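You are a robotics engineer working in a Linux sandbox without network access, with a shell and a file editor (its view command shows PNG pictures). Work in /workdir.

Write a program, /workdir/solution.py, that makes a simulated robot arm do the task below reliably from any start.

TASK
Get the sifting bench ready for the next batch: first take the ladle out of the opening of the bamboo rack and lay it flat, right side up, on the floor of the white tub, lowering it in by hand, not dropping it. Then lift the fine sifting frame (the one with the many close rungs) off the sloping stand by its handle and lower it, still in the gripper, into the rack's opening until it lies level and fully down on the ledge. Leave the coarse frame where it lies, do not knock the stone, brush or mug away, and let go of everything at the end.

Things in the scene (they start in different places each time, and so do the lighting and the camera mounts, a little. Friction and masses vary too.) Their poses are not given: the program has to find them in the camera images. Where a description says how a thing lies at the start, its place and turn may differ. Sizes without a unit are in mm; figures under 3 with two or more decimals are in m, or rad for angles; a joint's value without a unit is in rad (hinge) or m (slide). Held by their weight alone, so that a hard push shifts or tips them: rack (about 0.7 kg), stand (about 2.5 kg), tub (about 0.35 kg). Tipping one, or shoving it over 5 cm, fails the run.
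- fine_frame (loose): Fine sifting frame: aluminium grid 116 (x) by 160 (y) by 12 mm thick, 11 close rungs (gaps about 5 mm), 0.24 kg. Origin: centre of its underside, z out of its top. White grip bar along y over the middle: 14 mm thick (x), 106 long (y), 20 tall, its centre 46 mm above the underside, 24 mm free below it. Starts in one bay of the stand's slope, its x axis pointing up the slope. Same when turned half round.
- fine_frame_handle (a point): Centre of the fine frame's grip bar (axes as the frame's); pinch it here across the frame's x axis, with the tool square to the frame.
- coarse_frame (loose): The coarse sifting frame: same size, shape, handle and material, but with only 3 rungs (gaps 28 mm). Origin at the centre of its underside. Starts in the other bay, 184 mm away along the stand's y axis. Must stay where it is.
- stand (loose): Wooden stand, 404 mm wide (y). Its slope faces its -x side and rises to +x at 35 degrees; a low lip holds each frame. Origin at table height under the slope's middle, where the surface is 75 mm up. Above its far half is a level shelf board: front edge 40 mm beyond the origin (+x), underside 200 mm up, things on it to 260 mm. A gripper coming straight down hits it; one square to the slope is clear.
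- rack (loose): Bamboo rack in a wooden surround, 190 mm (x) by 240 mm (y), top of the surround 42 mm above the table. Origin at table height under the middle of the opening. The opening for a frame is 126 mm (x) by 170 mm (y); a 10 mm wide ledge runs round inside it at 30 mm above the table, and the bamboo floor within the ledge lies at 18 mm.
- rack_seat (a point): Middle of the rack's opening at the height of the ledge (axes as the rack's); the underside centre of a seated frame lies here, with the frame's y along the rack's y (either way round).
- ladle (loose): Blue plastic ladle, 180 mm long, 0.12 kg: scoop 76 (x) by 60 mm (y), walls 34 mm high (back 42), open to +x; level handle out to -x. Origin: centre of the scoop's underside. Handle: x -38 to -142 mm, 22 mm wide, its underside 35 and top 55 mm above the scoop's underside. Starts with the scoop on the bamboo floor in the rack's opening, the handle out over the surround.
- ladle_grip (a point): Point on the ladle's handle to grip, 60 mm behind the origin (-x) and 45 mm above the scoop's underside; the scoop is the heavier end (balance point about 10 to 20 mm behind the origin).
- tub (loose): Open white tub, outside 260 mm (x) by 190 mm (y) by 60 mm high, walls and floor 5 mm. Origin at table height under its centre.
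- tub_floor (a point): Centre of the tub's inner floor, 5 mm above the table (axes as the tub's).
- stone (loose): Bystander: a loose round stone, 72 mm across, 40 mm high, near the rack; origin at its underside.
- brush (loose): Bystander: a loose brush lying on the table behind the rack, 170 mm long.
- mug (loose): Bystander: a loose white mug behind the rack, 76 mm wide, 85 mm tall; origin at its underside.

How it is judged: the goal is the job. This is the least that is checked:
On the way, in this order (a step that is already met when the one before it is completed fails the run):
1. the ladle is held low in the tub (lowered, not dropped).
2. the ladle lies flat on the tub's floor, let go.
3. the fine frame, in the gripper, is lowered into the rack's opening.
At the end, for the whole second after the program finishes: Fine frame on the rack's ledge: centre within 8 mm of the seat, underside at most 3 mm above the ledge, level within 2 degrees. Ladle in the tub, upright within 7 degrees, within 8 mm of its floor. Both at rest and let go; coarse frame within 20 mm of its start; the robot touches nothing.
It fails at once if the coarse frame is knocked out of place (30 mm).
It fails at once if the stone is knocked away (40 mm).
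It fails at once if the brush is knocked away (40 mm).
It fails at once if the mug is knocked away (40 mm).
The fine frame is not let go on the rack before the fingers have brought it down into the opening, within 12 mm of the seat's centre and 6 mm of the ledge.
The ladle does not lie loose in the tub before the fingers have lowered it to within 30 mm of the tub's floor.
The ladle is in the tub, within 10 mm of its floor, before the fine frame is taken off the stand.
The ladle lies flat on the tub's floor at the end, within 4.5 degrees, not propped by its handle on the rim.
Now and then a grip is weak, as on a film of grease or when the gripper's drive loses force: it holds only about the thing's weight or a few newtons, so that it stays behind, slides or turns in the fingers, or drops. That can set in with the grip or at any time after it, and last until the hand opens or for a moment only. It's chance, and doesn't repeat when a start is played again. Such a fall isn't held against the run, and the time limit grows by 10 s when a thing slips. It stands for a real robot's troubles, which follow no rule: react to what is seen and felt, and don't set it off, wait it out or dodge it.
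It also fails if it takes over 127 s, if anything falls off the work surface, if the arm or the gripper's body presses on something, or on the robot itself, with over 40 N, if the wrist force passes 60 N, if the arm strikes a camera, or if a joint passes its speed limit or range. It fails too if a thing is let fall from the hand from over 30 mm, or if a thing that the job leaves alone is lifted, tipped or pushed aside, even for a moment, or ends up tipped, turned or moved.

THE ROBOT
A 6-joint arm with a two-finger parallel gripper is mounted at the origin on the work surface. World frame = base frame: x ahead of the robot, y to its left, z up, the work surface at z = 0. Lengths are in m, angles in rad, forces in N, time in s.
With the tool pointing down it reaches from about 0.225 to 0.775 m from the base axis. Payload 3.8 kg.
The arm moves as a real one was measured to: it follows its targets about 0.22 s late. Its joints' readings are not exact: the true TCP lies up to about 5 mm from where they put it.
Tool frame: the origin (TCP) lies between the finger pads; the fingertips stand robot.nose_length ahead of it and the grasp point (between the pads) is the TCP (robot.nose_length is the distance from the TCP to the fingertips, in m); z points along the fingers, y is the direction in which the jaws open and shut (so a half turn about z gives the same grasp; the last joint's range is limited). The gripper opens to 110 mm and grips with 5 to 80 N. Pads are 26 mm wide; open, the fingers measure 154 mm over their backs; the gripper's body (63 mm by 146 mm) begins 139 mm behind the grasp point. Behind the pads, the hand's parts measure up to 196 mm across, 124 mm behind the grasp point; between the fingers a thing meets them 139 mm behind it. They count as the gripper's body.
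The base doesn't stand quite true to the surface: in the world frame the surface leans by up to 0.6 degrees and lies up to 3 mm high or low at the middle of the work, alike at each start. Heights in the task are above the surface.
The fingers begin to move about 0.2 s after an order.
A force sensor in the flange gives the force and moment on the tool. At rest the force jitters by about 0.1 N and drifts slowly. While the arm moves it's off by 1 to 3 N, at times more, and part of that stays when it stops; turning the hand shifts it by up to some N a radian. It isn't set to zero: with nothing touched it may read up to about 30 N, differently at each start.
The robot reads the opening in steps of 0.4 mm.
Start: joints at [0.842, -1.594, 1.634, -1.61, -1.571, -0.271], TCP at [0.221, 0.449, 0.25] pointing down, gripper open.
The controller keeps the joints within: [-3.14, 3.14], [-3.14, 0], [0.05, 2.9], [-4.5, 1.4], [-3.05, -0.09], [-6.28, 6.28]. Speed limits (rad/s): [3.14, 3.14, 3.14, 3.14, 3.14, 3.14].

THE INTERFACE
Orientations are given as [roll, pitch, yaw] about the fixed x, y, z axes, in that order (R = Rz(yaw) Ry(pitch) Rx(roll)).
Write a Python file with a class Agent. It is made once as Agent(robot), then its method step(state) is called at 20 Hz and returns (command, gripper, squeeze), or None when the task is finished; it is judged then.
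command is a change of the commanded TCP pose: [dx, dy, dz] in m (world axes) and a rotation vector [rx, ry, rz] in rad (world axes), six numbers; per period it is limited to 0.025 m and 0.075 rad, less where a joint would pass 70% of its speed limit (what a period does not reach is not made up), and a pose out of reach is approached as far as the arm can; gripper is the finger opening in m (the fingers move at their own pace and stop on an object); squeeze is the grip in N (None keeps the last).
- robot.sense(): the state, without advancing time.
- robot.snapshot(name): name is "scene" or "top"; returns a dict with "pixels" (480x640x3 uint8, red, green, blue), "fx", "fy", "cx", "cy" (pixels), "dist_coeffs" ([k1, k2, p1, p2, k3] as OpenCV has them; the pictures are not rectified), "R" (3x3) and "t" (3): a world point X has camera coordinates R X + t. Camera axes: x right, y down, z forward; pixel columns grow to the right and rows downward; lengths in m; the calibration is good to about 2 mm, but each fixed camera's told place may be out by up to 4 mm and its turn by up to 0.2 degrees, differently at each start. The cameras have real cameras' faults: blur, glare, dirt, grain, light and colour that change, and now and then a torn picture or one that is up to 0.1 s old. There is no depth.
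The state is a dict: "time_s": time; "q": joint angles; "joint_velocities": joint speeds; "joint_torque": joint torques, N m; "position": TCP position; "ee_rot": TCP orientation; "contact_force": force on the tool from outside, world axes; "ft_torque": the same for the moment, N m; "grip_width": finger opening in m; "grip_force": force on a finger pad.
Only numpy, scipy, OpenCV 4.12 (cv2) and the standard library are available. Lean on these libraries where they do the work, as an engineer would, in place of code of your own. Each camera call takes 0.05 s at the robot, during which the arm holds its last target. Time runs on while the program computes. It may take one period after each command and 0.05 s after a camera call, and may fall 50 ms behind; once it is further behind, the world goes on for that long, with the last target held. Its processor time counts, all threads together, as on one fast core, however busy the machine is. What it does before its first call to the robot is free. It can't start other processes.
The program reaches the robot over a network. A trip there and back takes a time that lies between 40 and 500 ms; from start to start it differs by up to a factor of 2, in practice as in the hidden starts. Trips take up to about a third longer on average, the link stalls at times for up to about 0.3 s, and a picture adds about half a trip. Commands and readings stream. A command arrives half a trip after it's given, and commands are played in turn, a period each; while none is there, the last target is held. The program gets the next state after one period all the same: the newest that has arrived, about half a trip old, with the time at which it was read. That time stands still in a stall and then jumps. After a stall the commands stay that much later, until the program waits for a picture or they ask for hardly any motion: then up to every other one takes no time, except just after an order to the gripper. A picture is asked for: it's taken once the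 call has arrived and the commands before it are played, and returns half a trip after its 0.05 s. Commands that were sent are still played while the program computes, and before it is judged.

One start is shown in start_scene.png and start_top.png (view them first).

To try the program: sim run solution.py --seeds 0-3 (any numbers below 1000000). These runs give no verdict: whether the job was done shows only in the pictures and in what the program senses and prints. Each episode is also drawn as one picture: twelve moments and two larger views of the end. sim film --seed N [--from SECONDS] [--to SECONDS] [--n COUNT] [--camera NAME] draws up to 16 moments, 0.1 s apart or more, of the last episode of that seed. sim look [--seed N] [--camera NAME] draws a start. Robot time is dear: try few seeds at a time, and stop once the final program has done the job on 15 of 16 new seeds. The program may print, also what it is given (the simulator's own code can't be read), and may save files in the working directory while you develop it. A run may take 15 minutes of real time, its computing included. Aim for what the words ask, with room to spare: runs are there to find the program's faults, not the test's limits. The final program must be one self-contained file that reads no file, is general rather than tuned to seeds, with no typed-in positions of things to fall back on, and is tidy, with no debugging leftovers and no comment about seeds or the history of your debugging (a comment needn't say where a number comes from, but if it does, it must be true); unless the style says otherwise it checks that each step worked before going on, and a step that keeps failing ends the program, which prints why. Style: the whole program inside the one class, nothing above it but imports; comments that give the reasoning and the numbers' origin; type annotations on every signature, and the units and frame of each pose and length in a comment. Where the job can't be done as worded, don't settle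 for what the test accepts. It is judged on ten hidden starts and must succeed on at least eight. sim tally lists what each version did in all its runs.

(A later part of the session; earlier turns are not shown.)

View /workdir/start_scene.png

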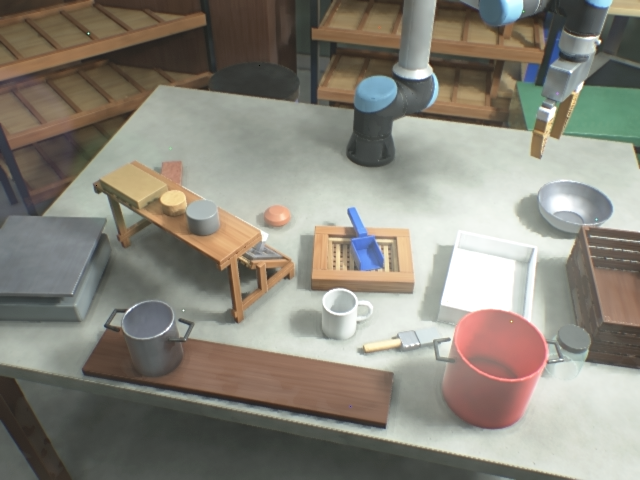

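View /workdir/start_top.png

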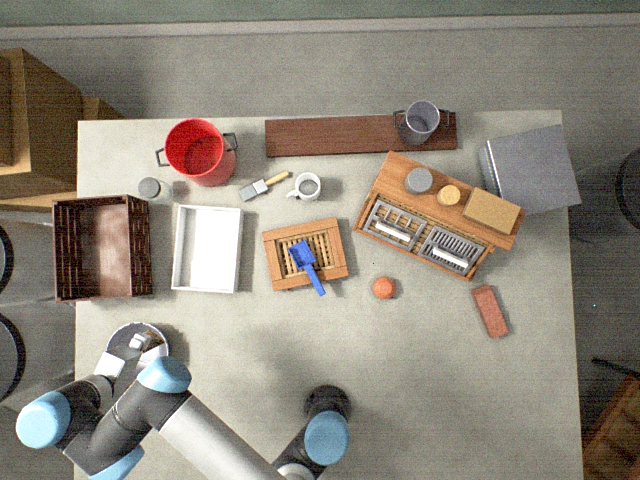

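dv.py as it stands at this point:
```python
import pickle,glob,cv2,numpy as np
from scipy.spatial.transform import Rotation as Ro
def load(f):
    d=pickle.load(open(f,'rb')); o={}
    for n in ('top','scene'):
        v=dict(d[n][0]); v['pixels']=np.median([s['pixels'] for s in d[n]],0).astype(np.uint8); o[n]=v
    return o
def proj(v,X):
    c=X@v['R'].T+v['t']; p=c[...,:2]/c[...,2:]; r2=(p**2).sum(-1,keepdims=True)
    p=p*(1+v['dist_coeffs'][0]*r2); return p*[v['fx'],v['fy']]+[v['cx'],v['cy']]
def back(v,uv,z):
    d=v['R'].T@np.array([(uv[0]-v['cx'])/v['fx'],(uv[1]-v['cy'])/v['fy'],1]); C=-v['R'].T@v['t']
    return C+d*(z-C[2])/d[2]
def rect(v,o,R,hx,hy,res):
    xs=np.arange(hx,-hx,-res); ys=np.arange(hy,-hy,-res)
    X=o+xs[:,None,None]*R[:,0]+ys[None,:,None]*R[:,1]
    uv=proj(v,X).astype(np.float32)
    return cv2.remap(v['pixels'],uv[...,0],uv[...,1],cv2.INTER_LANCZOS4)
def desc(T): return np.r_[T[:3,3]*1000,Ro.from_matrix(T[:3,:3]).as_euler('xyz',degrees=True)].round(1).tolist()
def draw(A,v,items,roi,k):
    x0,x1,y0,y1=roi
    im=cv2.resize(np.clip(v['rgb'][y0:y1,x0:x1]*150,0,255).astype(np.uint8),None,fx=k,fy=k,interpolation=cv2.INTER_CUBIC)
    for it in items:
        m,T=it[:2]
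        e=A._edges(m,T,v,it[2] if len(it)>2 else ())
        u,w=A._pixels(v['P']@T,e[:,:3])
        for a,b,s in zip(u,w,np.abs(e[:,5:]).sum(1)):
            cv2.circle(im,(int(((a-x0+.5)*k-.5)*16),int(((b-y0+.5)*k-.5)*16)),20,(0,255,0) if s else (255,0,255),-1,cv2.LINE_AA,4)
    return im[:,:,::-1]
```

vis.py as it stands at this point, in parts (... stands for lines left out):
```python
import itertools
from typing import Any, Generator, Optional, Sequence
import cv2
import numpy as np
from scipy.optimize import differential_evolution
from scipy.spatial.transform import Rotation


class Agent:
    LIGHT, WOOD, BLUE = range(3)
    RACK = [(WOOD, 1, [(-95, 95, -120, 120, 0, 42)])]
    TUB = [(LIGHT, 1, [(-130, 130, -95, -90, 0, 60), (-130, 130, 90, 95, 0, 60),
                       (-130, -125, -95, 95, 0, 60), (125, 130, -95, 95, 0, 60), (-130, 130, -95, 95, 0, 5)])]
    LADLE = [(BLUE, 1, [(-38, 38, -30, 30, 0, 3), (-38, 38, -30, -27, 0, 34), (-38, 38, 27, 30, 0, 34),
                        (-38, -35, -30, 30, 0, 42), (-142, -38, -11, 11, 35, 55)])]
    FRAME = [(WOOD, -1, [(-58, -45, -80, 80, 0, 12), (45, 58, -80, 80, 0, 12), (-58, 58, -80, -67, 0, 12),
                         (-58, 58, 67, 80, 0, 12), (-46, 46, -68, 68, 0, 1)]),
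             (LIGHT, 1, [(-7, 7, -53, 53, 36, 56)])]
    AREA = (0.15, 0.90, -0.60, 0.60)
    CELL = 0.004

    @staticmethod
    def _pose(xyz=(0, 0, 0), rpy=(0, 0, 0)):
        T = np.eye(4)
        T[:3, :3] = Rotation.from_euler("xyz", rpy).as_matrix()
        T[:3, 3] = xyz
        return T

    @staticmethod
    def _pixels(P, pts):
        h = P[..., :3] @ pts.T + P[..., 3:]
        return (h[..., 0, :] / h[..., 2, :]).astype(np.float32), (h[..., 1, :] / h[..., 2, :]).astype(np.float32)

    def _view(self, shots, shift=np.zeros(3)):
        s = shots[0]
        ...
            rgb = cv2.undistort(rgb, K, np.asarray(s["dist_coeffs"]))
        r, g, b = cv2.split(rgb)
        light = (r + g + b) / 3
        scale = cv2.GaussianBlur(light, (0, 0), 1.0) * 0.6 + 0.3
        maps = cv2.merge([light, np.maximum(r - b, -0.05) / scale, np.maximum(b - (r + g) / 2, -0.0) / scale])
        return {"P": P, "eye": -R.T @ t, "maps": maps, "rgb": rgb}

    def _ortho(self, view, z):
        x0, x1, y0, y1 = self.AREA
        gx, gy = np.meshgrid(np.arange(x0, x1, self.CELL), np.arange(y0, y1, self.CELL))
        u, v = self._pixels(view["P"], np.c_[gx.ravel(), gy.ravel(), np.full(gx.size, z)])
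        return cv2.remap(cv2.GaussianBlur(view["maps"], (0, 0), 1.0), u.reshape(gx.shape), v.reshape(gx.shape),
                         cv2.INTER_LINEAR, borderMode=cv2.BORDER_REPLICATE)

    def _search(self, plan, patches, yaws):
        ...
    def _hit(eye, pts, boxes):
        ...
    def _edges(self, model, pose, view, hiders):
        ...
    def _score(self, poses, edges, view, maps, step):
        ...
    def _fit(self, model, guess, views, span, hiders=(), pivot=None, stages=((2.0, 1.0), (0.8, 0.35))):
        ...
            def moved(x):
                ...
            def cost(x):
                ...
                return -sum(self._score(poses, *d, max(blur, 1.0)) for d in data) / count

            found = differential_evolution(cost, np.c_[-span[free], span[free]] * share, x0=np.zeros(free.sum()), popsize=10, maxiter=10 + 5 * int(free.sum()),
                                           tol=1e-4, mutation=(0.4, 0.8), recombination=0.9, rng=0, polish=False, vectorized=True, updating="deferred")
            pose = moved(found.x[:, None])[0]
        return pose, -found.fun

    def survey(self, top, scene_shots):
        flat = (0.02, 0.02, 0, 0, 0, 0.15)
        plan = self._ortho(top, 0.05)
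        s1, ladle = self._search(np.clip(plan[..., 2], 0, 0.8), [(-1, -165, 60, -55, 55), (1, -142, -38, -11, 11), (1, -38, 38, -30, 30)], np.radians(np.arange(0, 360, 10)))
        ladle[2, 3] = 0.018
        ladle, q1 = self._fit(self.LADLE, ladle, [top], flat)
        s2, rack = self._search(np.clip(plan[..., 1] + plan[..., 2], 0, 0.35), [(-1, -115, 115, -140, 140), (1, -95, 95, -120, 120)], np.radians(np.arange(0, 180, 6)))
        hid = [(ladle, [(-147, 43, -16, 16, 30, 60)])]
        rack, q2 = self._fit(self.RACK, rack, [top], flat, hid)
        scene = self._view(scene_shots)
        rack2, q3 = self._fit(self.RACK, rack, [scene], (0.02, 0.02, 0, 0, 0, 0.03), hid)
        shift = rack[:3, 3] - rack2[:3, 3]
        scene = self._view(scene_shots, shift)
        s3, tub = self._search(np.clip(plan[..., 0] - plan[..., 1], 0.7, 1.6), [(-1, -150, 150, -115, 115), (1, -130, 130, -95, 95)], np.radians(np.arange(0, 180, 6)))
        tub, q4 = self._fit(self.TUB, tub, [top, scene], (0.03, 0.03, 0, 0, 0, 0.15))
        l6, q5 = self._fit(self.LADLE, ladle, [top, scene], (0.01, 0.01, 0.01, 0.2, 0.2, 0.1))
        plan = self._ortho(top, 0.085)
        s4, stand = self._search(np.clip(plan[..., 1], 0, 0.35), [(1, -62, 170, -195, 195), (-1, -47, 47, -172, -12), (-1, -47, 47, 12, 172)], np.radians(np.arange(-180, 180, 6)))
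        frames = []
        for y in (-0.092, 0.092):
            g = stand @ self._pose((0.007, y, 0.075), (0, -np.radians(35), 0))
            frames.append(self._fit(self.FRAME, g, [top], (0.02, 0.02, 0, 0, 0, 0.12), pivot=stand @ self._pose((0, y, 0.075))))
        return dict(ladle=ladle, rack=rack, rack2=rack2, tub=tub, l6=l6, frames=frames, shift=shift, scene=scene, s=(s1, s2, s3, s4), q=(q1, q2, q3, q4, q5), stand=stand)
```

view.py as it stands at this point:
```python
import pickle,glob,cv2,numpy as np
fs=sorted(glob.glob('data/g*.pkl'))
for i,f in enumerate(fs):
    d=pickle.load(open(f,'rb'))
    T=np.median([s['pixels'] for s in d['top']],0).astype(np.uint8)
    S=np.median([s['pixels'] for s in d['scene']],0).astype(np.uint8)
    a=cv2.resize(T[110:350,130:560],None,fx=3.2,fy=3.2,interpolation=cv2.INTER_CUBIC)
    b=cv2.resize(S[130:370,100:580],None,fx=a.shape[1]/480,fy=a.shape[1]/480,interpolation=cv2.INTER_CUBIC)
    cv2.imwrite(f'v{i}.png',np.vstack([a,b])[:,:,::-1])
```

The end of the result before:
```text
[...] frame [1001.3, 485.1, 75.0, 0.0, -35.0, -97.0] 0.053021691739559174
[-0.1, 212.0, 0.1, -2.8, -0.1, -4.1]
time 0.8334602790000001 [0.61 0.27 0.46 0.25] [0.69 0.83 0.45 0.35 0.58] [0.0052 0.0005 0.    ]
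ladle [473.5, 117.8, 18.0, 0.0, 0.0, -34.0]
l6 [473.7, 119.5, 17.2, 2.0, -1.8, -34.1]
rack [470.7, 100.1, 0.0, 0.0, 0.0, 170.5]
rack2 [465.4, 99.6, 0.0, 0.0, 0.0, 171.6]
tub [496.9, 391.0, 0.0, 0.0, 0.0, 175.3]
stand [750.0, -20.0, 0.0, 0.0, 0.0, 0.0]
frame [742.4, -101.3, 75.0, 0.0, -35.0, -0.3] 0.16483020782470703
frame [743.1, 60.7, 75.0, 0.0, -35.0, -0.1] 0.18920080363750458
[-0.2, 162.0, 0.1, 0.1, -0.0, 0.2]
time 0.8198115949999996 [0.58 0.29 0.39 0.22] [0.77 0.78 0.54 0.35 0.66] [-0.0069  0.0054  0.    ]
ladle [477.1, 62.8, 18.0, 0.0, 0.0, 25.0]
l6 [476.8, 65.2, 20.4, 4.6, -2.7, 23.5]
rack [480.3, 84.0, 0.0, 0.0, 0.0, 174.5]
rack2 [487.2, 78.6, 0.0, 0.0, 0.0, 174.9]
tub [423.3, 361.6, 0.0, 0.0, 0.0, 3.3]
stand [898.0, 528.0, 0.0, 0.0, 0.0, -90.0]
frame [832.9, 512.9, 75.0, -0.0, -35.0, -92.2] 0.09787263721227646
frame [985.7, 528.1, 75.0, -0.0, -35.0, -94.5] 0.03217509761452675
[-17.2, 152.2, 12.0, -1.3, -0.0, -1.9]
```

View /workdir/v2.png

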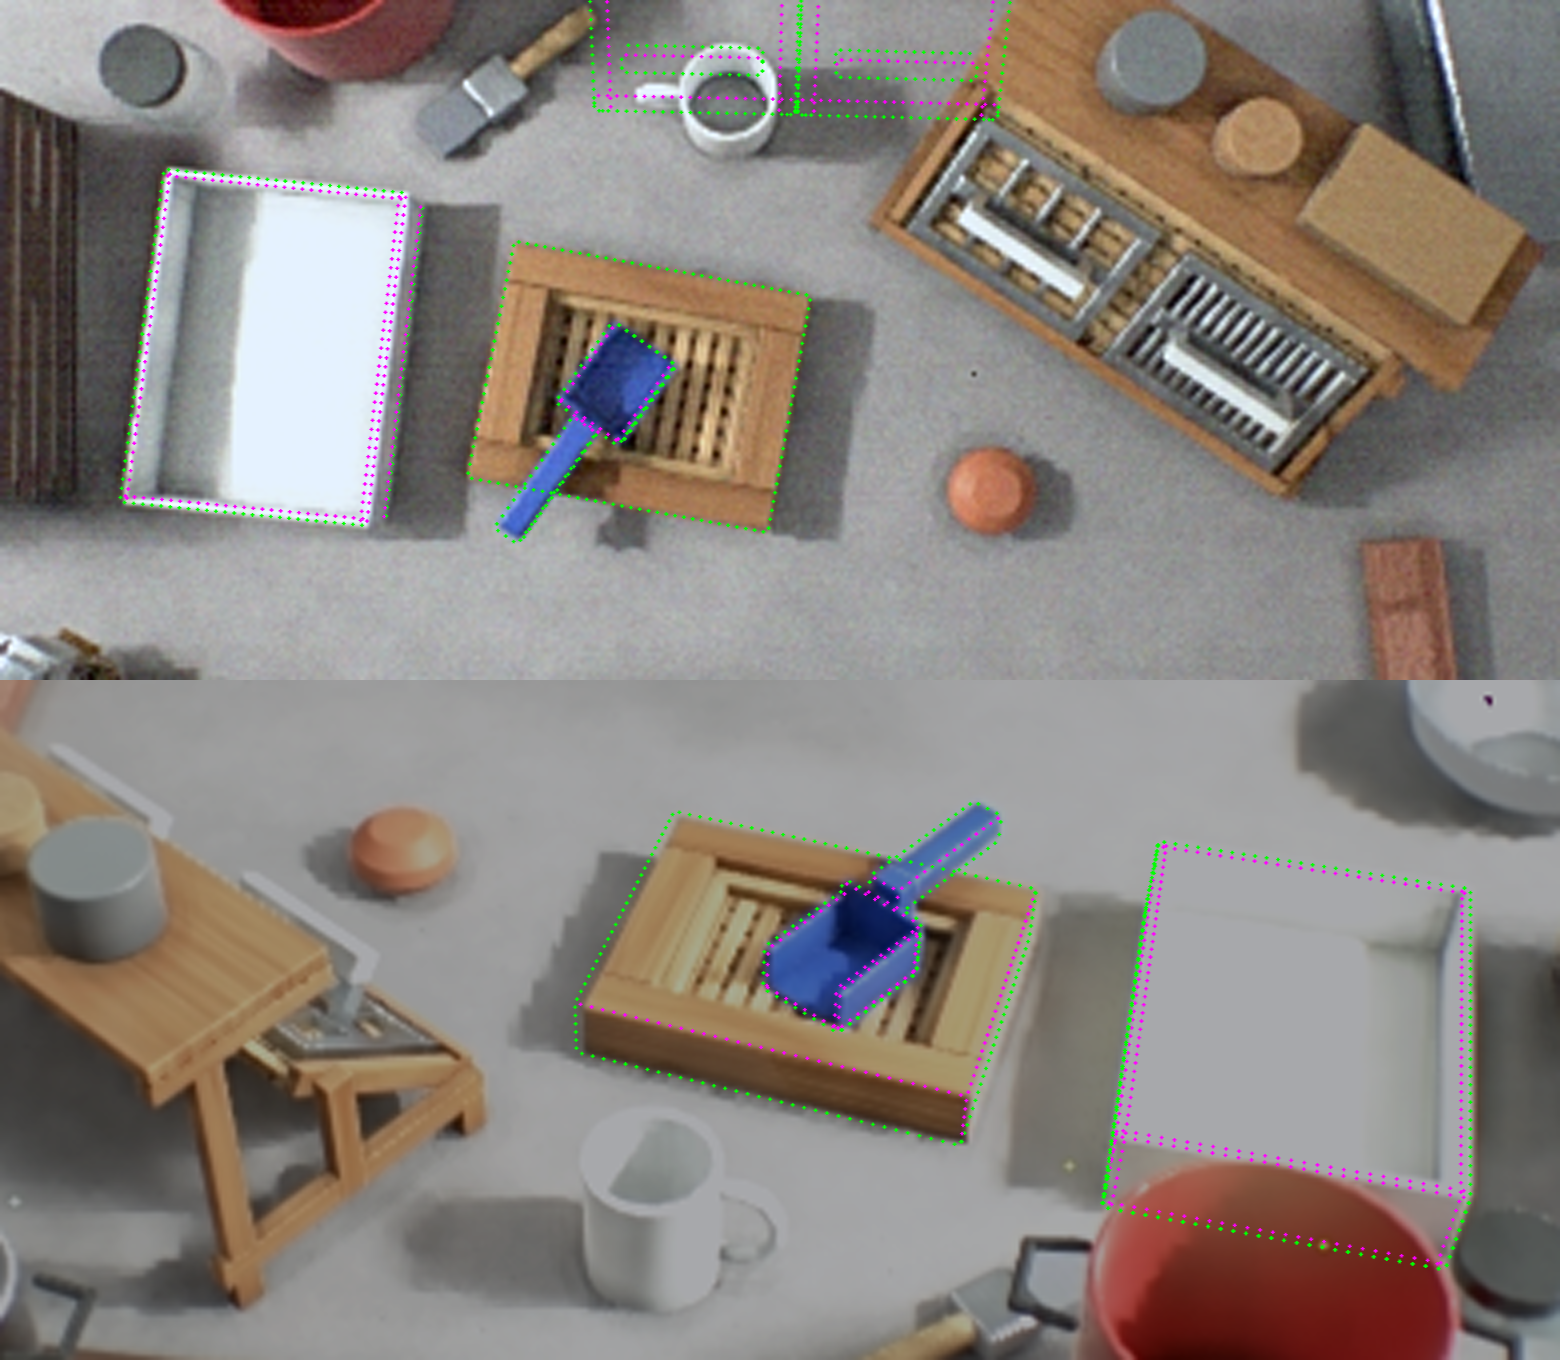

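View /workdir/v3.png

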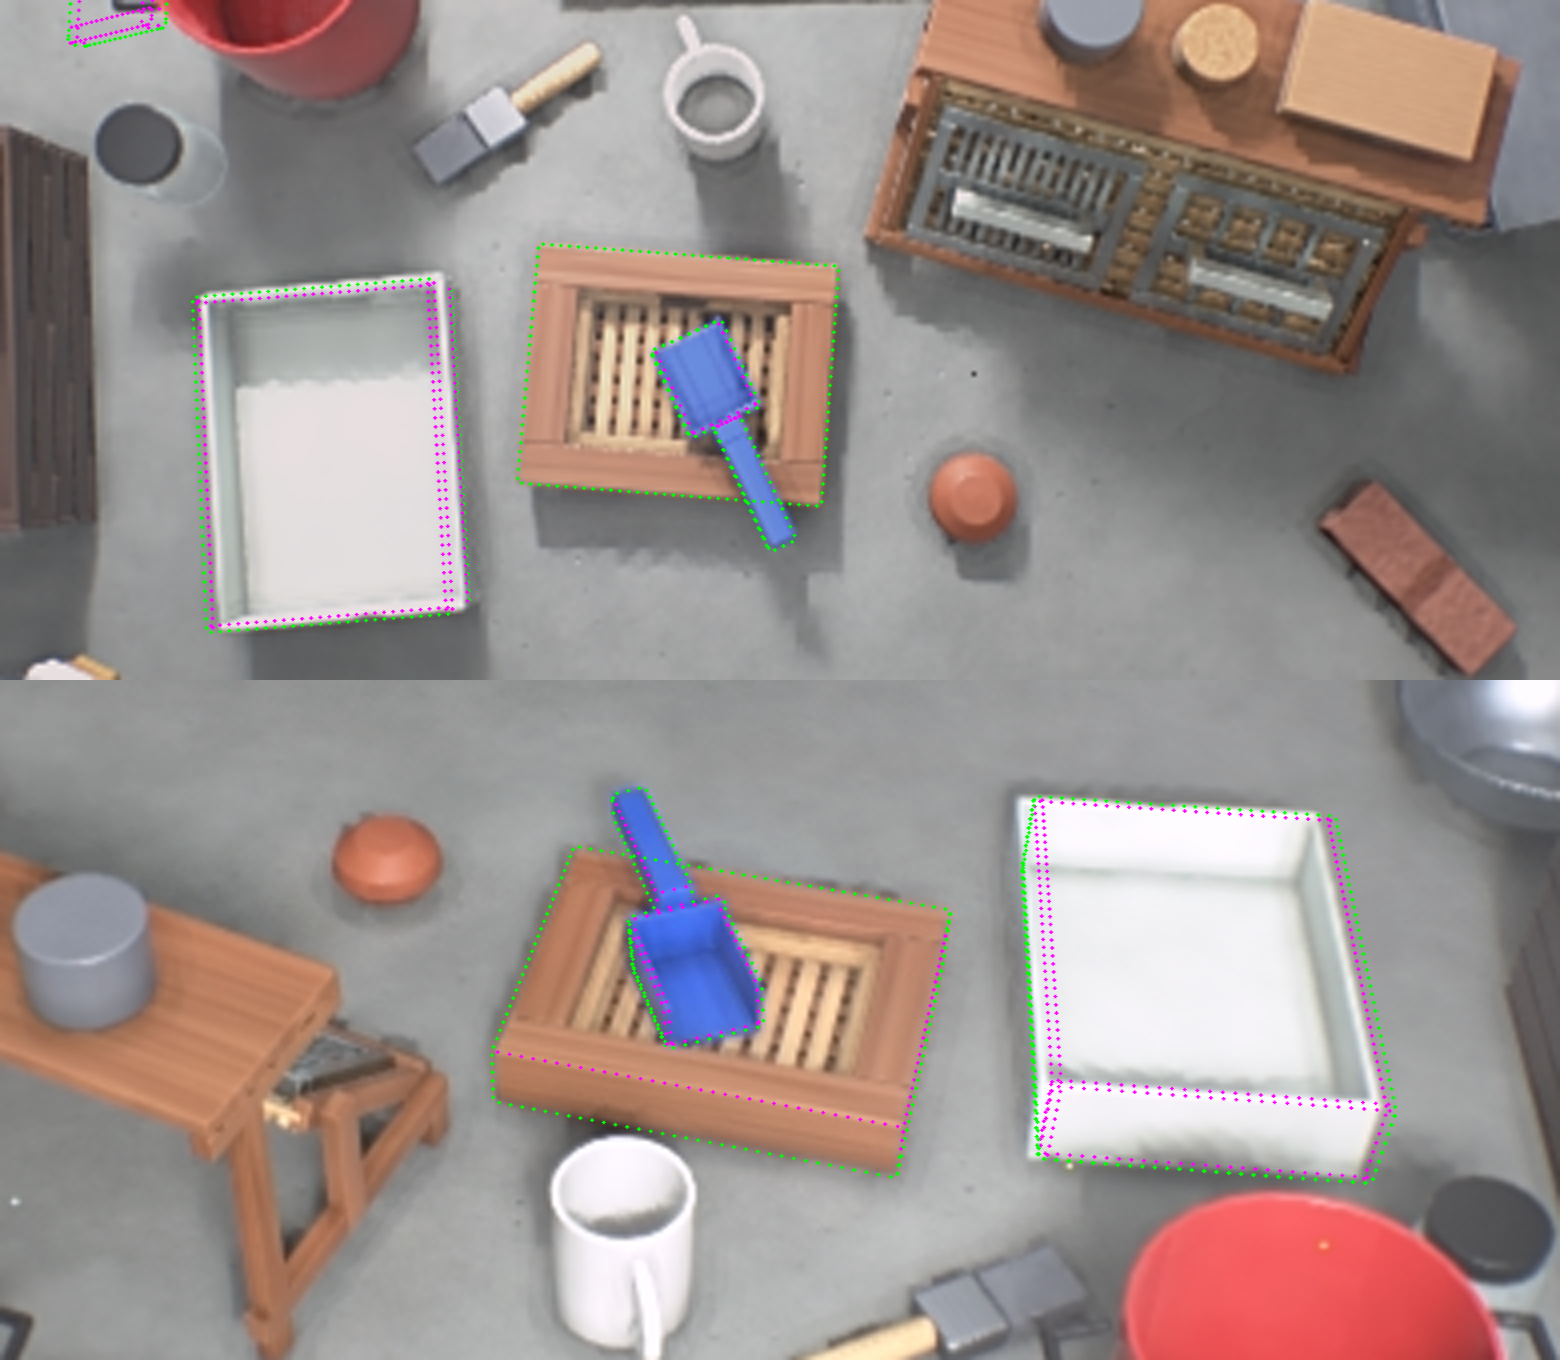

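```bash
cd /workdir; mkdir -p looks; for s in $(seq 100 139); do p=$(sim look --seed $s --camera top | awk '{print $2}'); cp $p looks/top$s.png; done; ls looks | wc -l
python3 - <<'E'
s=open('vis.py').read()
a=s.index('    def _ortho'); b=s.index('    @staticmethod\n    def _hit')
s=s[:a]+'''    def _search(self, view, z, patches, yaws):
        x0, x1, y0, y1 = self.AREA
        gx, gy = np.meshgrid(np.arange(x0, x1, self.CELL), np.arange(y0, y1, self.CELL))
        u, v = self._pixels(view["P"], np.c_[gx.ravel(), gy.ravel(), np.full(gx.size, z)])
        plan = cv2.remap(cv2.GaussianBlur(view["maps"], (0, 0), 1.0), u.reshape(gx.shape), v.reshape(gx.shape),
                         cv2.INTER_LINEAR, borderMode=cv2.BORDER_REPLICATE)
        slope = cv2.Sobel(plan, -1, 1, 0) + 1j * cv2.Sobel(plan, -1, 0, 1)
        grain = (slope ** 2).sum(2) / ((np.abs(slope) ** 2).sum(2) + 0.2)
        grain = cv2.GaussianBlur(np.dstack([grain.real, grain.imag]), (0, 0), 1.0)
        layers = [np.clip(plan[..., 0], 0, 1.5), np.clip(plan[..., 1] / 0.3, 0, 1), np.clip(plan[..., 2] / 0.6, 0, 1)]
        reach = max(np.hypot(max(abs(p[2]), abs(p[3])), max(abs(p[4]), abs(p[5]))) for p in patches)
        n = int(reach / 1000 / self.CELL) + 1
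        gx, gy = np.meshgrid(*[np.arange(-n, n + 1) * self.CELL * 1000] * 2)
        best = (-np.inf, None)
        for yaw in yaws:
            x, y = gx * np.cos(yaw) + gy * np.sin(yaw), gy * np.cos(yaw) - gx * np.sin(yaw)
            kernels = {}
            for layer, weight, xa, xb, ya, yb in patches:
                inside = ((x >= xa) & (x <= xb) & (y >= ya) & (y <= yb)).astype(np.float32)
                kernels[layer] = kernels.get(layer, 0) + inside * (weight / inside.sum())
            lines = (grain @ [np.cos(2 * yaw), np.sin(2 * yaw)]).astype(np.float32)
            match = sum(cv2.filter2D((layers + [lines])[layer], -1, kernel, borderType=cv2.BORDER_CONSTANT) for layer, kernel in kernels.items())
            _, peak, _, (i, j) = cv2.minMaxLoc(match)
            if peak > best[0]:
                best = (peak, self._pose((x0 + i * self.CELL, y0 + j * self.CELL, 0), (0, 0, yaw)))
        return best

'''+s[b:]
s=s.replace("LIGHT, WOOD, BLUE = range(3)","""LIGHT, WOOD, BLUE, LINES = range(4)
    LADLE_PLAN = [(BLUE, 1, -142, -38, -11, 11), (BLUE, 1, -38, 38, -30, 30), (BLUE, -2, -165, 60, -55, 55)]
    RACK_PLAN = [(WOOD, 2, -95, 95, -120, 120), (WOOD, -2, -115, 115, -140, 140),
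                 (LINES, 0.25, -99, -91, -120, 120), (LINES, 0.25, 91, 99, -120, 120),
                 (LINES, -0.25, -95, 95, -124, -116), (LINES, -0.25, -95, 95, 116, 124)]
    TUB_PLAN = [(LIGHT, 1, -130, 130, -95, 95), (WOOD, -0.5, -130, 130, -95, 95),
                (LINES, 0.25, -133, -125, -95, 95), (LINES, 0.25, 125, 133, -95, 95),
                (LINES, -0.25, -130, 130, -98, -90), (LINES, -0.25, -130, 130, 90, 98)]
    STAND_PLAN = [(LIGHT, 1, -8, 8, -142, -42), (LIGHT, 1, -8, 8, 42, 142),
                  (LIGHT, -1, -30, 30, -142, -42), (LIGHT, -1, -30, 30, 42, 142),
                  (WOOD, -0.25, -8, 8, -142, -42), (WOOD, -0.25, -8, 8, 42, 142),
                  (WOOD, 0.5, 100, 180, -180, 180), (WOOD, 0.25, -20, 60, -12, 12)]""")
a=s.index('    def survey')
s=s[:a]+'''    def survey(self, top):
        flat = (0.02, 0.02, 0, 0, 0, 0.15)
        s1, ladle = self._search(top, 0.055, self.LADLE_PLAN, np.radians(np.arange(0, 360, 10)))
        ladle[2, 3] = 0.018
        ladle, q1 = self._fit(self.LADLE, ladle, [top], flat)
        s2, rack = self._search(top, 0.042, self.RACK_PLAN, np.radians(np.arange(-90, 90, 5)))
        rack, q2 = self._fit(self.RACK, rack, [top], flat)
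        s3, tub = self._search(top, 0.06, self.TUB_PLAN, np.radians(np.arange(-90, 90, 4)))
        tub, q4 = self._fit(self.TUB, tub, [top], (0.01, 0.01, 0, 0, 0, 0.06))
        s4, stand = self._search(top, 0.118, self.STAND_PLAN, np.radians(np.arange(-90, 90, 4)))
        frames = []
        for y in (-0.092, 0.092):
            g = stand @ self._pose((0.030, y, 0.075), (0, -np.radians(35), 0))
            frames.append(self._fit(self.FRAME, g, [top], (0.015, 0.015, 0, 0, 0, 0.1), pivot=stand @ self._pose((0, y, 0.075))))
        return dict(ladle=ladle, rack=rack, tub=tub, frames=frames, s=(s1, s2, s3, s4), q=(q1, q2, q4), stand=stand)
'''
open('vis.py','w').write(s)
E
cat > t3.py <<'E'
from dv import *
import time
cv2.setNumThreads(1)
from vis import Agent
A=Agent()
ds=[pickle.load(open(f,'rb'))['top'][:3] for f in sorted(glob.glob('data/g*.pkl'))]
for f in sorted(glob.glob('looks/top*')):
    ds.append([dict(ds[1][0],pixels=cv2.imread(f)[:,:,::-1].copy())])
ims=[]
for i,d in enumerate(ds):
    t=time.process_time()
    top=A._view(d); r=A.survey(top)
    print(i,'t %.2f'%(time.process_time()-t),np.round(r['s'],2),np.round(r['q'],2),[round(q,2) for T,q in r['frames']],desc(r['stand'])[:2],desc(r['stand'])[5],desc(np.linalg.inv(r['frames'][0][0])@r['frames'][1][0]))
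    it=[(A.LADLE,r['ladle']),(A.RACK,r['rack']),(A.TUB,r['tub'])]+[(A.FRAME,T) for T,q in r['frames']]
    ims.append(draw(A,top,it,(140,530,160,340),4 if i<4 else 1.25))
cv2.imwrite('a.png',np.vstack(ims[:4:3]))
cv2.imwrite('b.png',np.vstack([np.hstack(ims[i:i+4]) for i in range(4,44,4)]))
E
export OMP_NUM_THREADS=1 OPENBLAS_NUM_THREADS=1; python3 t3.py
```

View /workdir/a.png

View /workdir/b.png

```text
40
0 t 1.13 [0.96 0.91 1.93 1.36] [0.54 0.67 0.35] [np.float64(0.46), np.float64(0.54)] [522.0, -264.0] -26.0 [-0.6, 184.5, 0.4, 0.0, -0.0, 0.0]
1 t 1.10 [1.18 1.07 1.86 1.39] [0.78 0.74 0.37] [np.float64(0.47), np.float64(0.54)] [578.0, -252.0] -26.0 [0.3, 184.5, -0.2, 0.0, -0.0, 0.0]
2 t 1.12 [1.2  1.07 1.98 1.59] [0.69 0.81 0.47] [np.float64(0.48), np.float64(0.56)] [526.0, -260.0] -34.0 [-0.1, 184.8, 0.1, 0.1, -0.0, 0.2]
3 t 1.11 [1.19 1.08 1.97 1.19] [0.77 0.76 0.38] [np.float64(0.41), np.float64(0.47)] [558.0, -264.0] -18.0 [0.8, 184.2, -0.6, -0.5, -0.0, -0.7]
4 t 1.15 [1.3  1.04 1.99 1.41] [0.8  0.73 0.4 ] [np.float64(0.48), np.float64(0.54)] [578.0, -240.0] -14.0 [0.0, 184.2, -0.0, -0.1, -0.0, -0.1]
5 t 1.15 [1.28 0.96 1.98 1.59] [0.76 0.69 0.37] [np.float64(0.43), np.float64(0.51)] [514.0, -328.0] -26.0 [-1.0, 192.0, 0.7, 0.2, -0.0, 0.3]
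6 t 1.12 [1.24 1.04 2.   1.49] [0.63 0.76 0.38] [np.float64(0.45), np.float64(0.52)] [510.0, -256.0] -18.0 [0.5, 183.3, -0.3, 0.1, -0.0, 0.2]
7 t 1.09 [1.22 0.9  1.68 1.23] [0.63 0.65 0.31] [np.float64(0.42), np.float64(0.51)] [526.0, -296.0] -34.0 [-0.3, 186.2, 0.2, -0.0, -0.0, -0.0]
8 t 1.10 [1.28 0.97 2.02 1.42] [0.84 0.78 0.39] [np.float64(0.49), np.float64(0.56)] [494.0, -288.0] -26.0 [-1.0, 186.3, 0.7, 0.0, -0.0, 0.1]
9 t 1.10 [0.99 0.9  1.49 1.23] [0.57 0.62 0.23] [np.float64(0.43), np.float64(0.49)] [546.0, -288.0] -22.0 [-0.5, 188.4, 0.3, 0.1, -0.0, 0.2]
10 t 1.07 [1.31 1.09 2.16 1.77] [0.81 0.83 0.5 ] [np.float64(0.5), np.float64(0.57)] [522.0, -236.0] -26.0 [0.9, 184.7, -0.6, -0.4, -0.0, -0.5]
11 t 1.09 [1.24 1.03 1.88 1.15] [0.67 0.79 0.42] [np.float64(0.44), np.float64(0.52)] [526.0, -248.0] -34.0 [-0.6, 182.2, 0.4, 0.2, -0.0, 0.2]
12 t 1.09 [1.28 0.9  2.   1.36] [0.74 0.57 0.35] [np.float64(0.42), np.float64(0.48)] [474.0, -276.0] -18.0 [-0.0, 189.0, 0.0, 0.0, -0.0, 0.0]
13 t 1.09 [1.24 0.93 1.67 1.24] [0.64 0.65 0.22] [np.float64(0.44), np.float64(0.49)] [526.0, -240.0] -34.0 [-0.3, 184.7, 0.2, 0.0, -0.0, 0.0]
14 t 1.10 [1.2  0.91 1.99 1.55] [0.65 0.71 0.34] [np.float64(0.45), np.float64(0.51)] [530.0, -204.0] -18.0 [-0.4, 186.6, 0.3, 0.1, -0.0, 0.1]
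15 t 1.10 [1.23 1.05 2.05 1.66] [0.73 0.83 0.45] [np.float64(0.5), np.float64(0.56)] [542.0, -260.0] -10.0 [1.6, 182.1, -1.1, -0.5, -0.0, -0.7]
16 t 1.08 [1.19 1.03 2.07 1.55] [0.66 0.78 0.4 ] [np.float64(0.49), np.float64(0.58)] [530.0, -244.0] -26.0 [-1.0, 186.7, 0.7, 0.3, -0.0, 0.4]
17 t 1.07 [1.28 1.03 1.99 1.33] [0.72 0.74 0.43] [np.float64(0.46), np.float64(0.54)] [558.0, -260.0] -22.0 [0.3, 184.4, -0.2, 0.0, -0.0, 0.0]
18 t 1.07 [1.24 0.89 2.11 1.7 ] [0.74 0.66 0.47] [np.float64(0.5), np.float64(0.57)] [554.0, -240.0] -22.0 [-0.3, 188.6, 0.2, 0.1, -0.0, 0.1]
19 t 1.06 [1.07 0.7  1.98 1.39] [0.54 0.54 0.32] [np.float64(0.42), np.float64(0.47)] [542.0, -256.0] -34.0 [-0.1, 188.7, 0.1, -0.0, -0.0, -0.0]
20 t 1.06 [0.64 0.54 1.29 0.92] [0.5  0.39 0.09] [np.float64(0.33), np.float64(0.33)] [534.0, -292.0] -30.0 [0.1, 188.3, -0.1, 0.0, -0.0, 0.1]
21 t 1.06 [1.28 1.01 1.97 1.63] [0.74 0.78 0.39] [np.float64(0.51), np.float64(0.57)] [506.0, -232.0] -30.0 [-0.2, 186.2, 0.1, -0.2, -0.0, -0.2]
22 t 1.07 [0.9  0.67 1.29 1.11] [0.58 0.48 0.15] [np.float64(0.37), np.float64(0.42)] [550.0, -276.0] -22.0 [-1.0, 187.0, 0.7, 0.2, -0.0, 0.3]
23 t 1.06 [1.21 0.95 1.6  1.02] [0.59 0.66 0.27] [np.float64(0.41), np.float64(0.46)] [526.0, -272.0] -18.0 [-0.8, 189.5, 0.6, 0.3, -0.0, 0.4]
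24 t 1.08 [1.28 1.03 1.94 1.32] [0.73 0.72 0.38] [np.float64(0.48), np.float64(0.55)] [554.0, -224.0] -22.0 [-1.6, 182.3, 1.1, 0.3, -0.0, 0.4]
25 t 1.05 [1.26 1.05 2.08 1.41] [0.67 0.79 0.43] [np.float64(0.49), np.float64(0.59)] [490.0, -244.0] -30.0 [-1.9, 185.2, 1.3, 0.3, -0.0, 0.4]
26 t 1.08 [1.29 1.08 2.15 1.43] [0.7  0.75 0.45] [np.float64(0.47), np.float64(0.55)] [506.0, -308.0] -26.0 [0.4, 182.9, -0.3, -0.1, -0.0, -0.1]
27 t 1.05 [1.3  0.95 2.14 1.27] [0.69 0.67 0.5 ] [np.float64(0.4), np.float64(0.43)] [494.0, -280.0] -30.0 [-0.8, 183.1, 0.6, 0.4, -0.0, 0.5]
28 t 1.07 [1.27 1.   1.89 1.35] [0.71 0.7  0.36] [np.float64(0.46), np.float64(0.52)] [506.0, -328.0] -30.0 [-0.6, 189.1, 0.4, 0.1, -0.0, 0.1]
29 t 1.06 [0.81 0.65 2.03 1.25] [0.47 0.47 0.29] [np.float64(0.38), np.float64(0.43)] [574.0, -240.0] -10.0 [-1.0, 185.7, 0.7, 0.1, -0.0, 0.1]
30 t 1.07 [1.27 1.03 1.95 1.3 ] [0.66 0.78 0.35] [np.float64(0.48), np.float64(0.56)] [550.0, -240.0] -22.0 [-0.3, 183.7, 0.2, -0.1, -0.0, -0.1]
31 t 1.09 [1.18 0.98 2.09 1.71] [0.67 0.64 0.36] [np.float64(0.4), np.float64(0.46)] [542.0, -224.0] -14.0 [0.2, 183.6, -0.1, 0.0, -0.0, 0.0]
32 t 1.08 [1.3  1.06 1.98 1.22] [0.68 0.71 0.42] [np.float64(0.45), np.float64(0.54)] [522.0, -228.0] -14.0 [-0.6, 182.2, 0.4, -0.1, -0.0, -0.1]
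33 t 1.09 [1.14 0.98 1.96 1.33] [0.72 0.7  0.37] [np.float64(0.46), np.float64(0.53)] [514.0, -296.0] -34.0 [-1.0, 185.8, 0.7, 0.2, -0.0, 0.3]
34 t 1.06 [1.17 1.03 1.82 1.36] [0.63 0.76 0.37] [np.float64(0.46), np.float64(0.55)] [550.0, -224.0] -18.0 [0.5, 181.9, -0.4, -0.1, -0.0, -0.2]
35 t 1.05 [1.27 1.01 1.9  1.45] [0.66 0.81 0.44] [np.float64(0.48), np.float64(0.53)] [558.0, -284.0] -22.0 [-0.3, 186.7, 0.2, 0.1, -0.0, 0.2]
36 t 1.06 [1.31 0.93 1.93 1.36] [0.68 0.67 0.36] [np.float64(0.46), np.float64(0.51)] [506.0, -228.0] -6.0 [0.0, 186.9, -0.0, -0.1, -0.0, -0.1]
37 t 1.06 [1.19 1.09 2.04 1.64] [0.78 0.79 0.49] [np.float64(0.48), np.float64(0.55)] [542.0, -288.0] -14.0 [0.1, 185.4, -0.1, -0.1, -0.0, -0.2]
38 t 1.06 [1.16 0.89 2.   1.47] [0.63 0.69 0.39] [np.float64(0.45), np.float64(0.52)] [562.0, -232.0] -18.0 [-0.8, 184.5, 0.5, 0.0, -0.0, 0.1]
39 t 1.06 [1.31 1.   1.88 1.41] [0.82 0.76 0.35] [np.float64(0.45), np.float64(0.52)] [538.0, -268.0] -22.0 [0.2, 184.3, -0.2, -0.0, -0.0, -0.0]
40 t 1.07 [1.26 1.02 2.03 1.3 ] [0.74 0.82 0.36] [np.float64(0.5), np.float64(0.53)] [590.0, -252.0] -26.0 [-0.3, 186.0, 0.2, -0.0, -0.0, -0.0]
41 t 1.08 [1.26 1.09 2.02 1.56] [0.79 0.78 0.43] [np.float64(0.48), np.float64(0.53)] [534.0, -316.0] -30.0 [-0.7, 183.5, 0.5, 0.1, -0.0, 0.1]
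42 t 1.07 [1.26 1.02 1.92 1.34] [0.7  0.8  0.38] [np.float64(0.49), np.float64(0.53)] [582.0, -244.0] -22.0 [-0.5, 183.7, 0.3, 0.0, -0.0, 0.1]
43 t 1.08 [1.29 1.04 2.01 1.32] [0.77 0.73 0.4 ] [np.float64(0.44), np.float64(0.47)] [486.0, -280.0] -30.0 [-0.4, 181.8, 0.3, 0.2, -0.0, 0.2]
```

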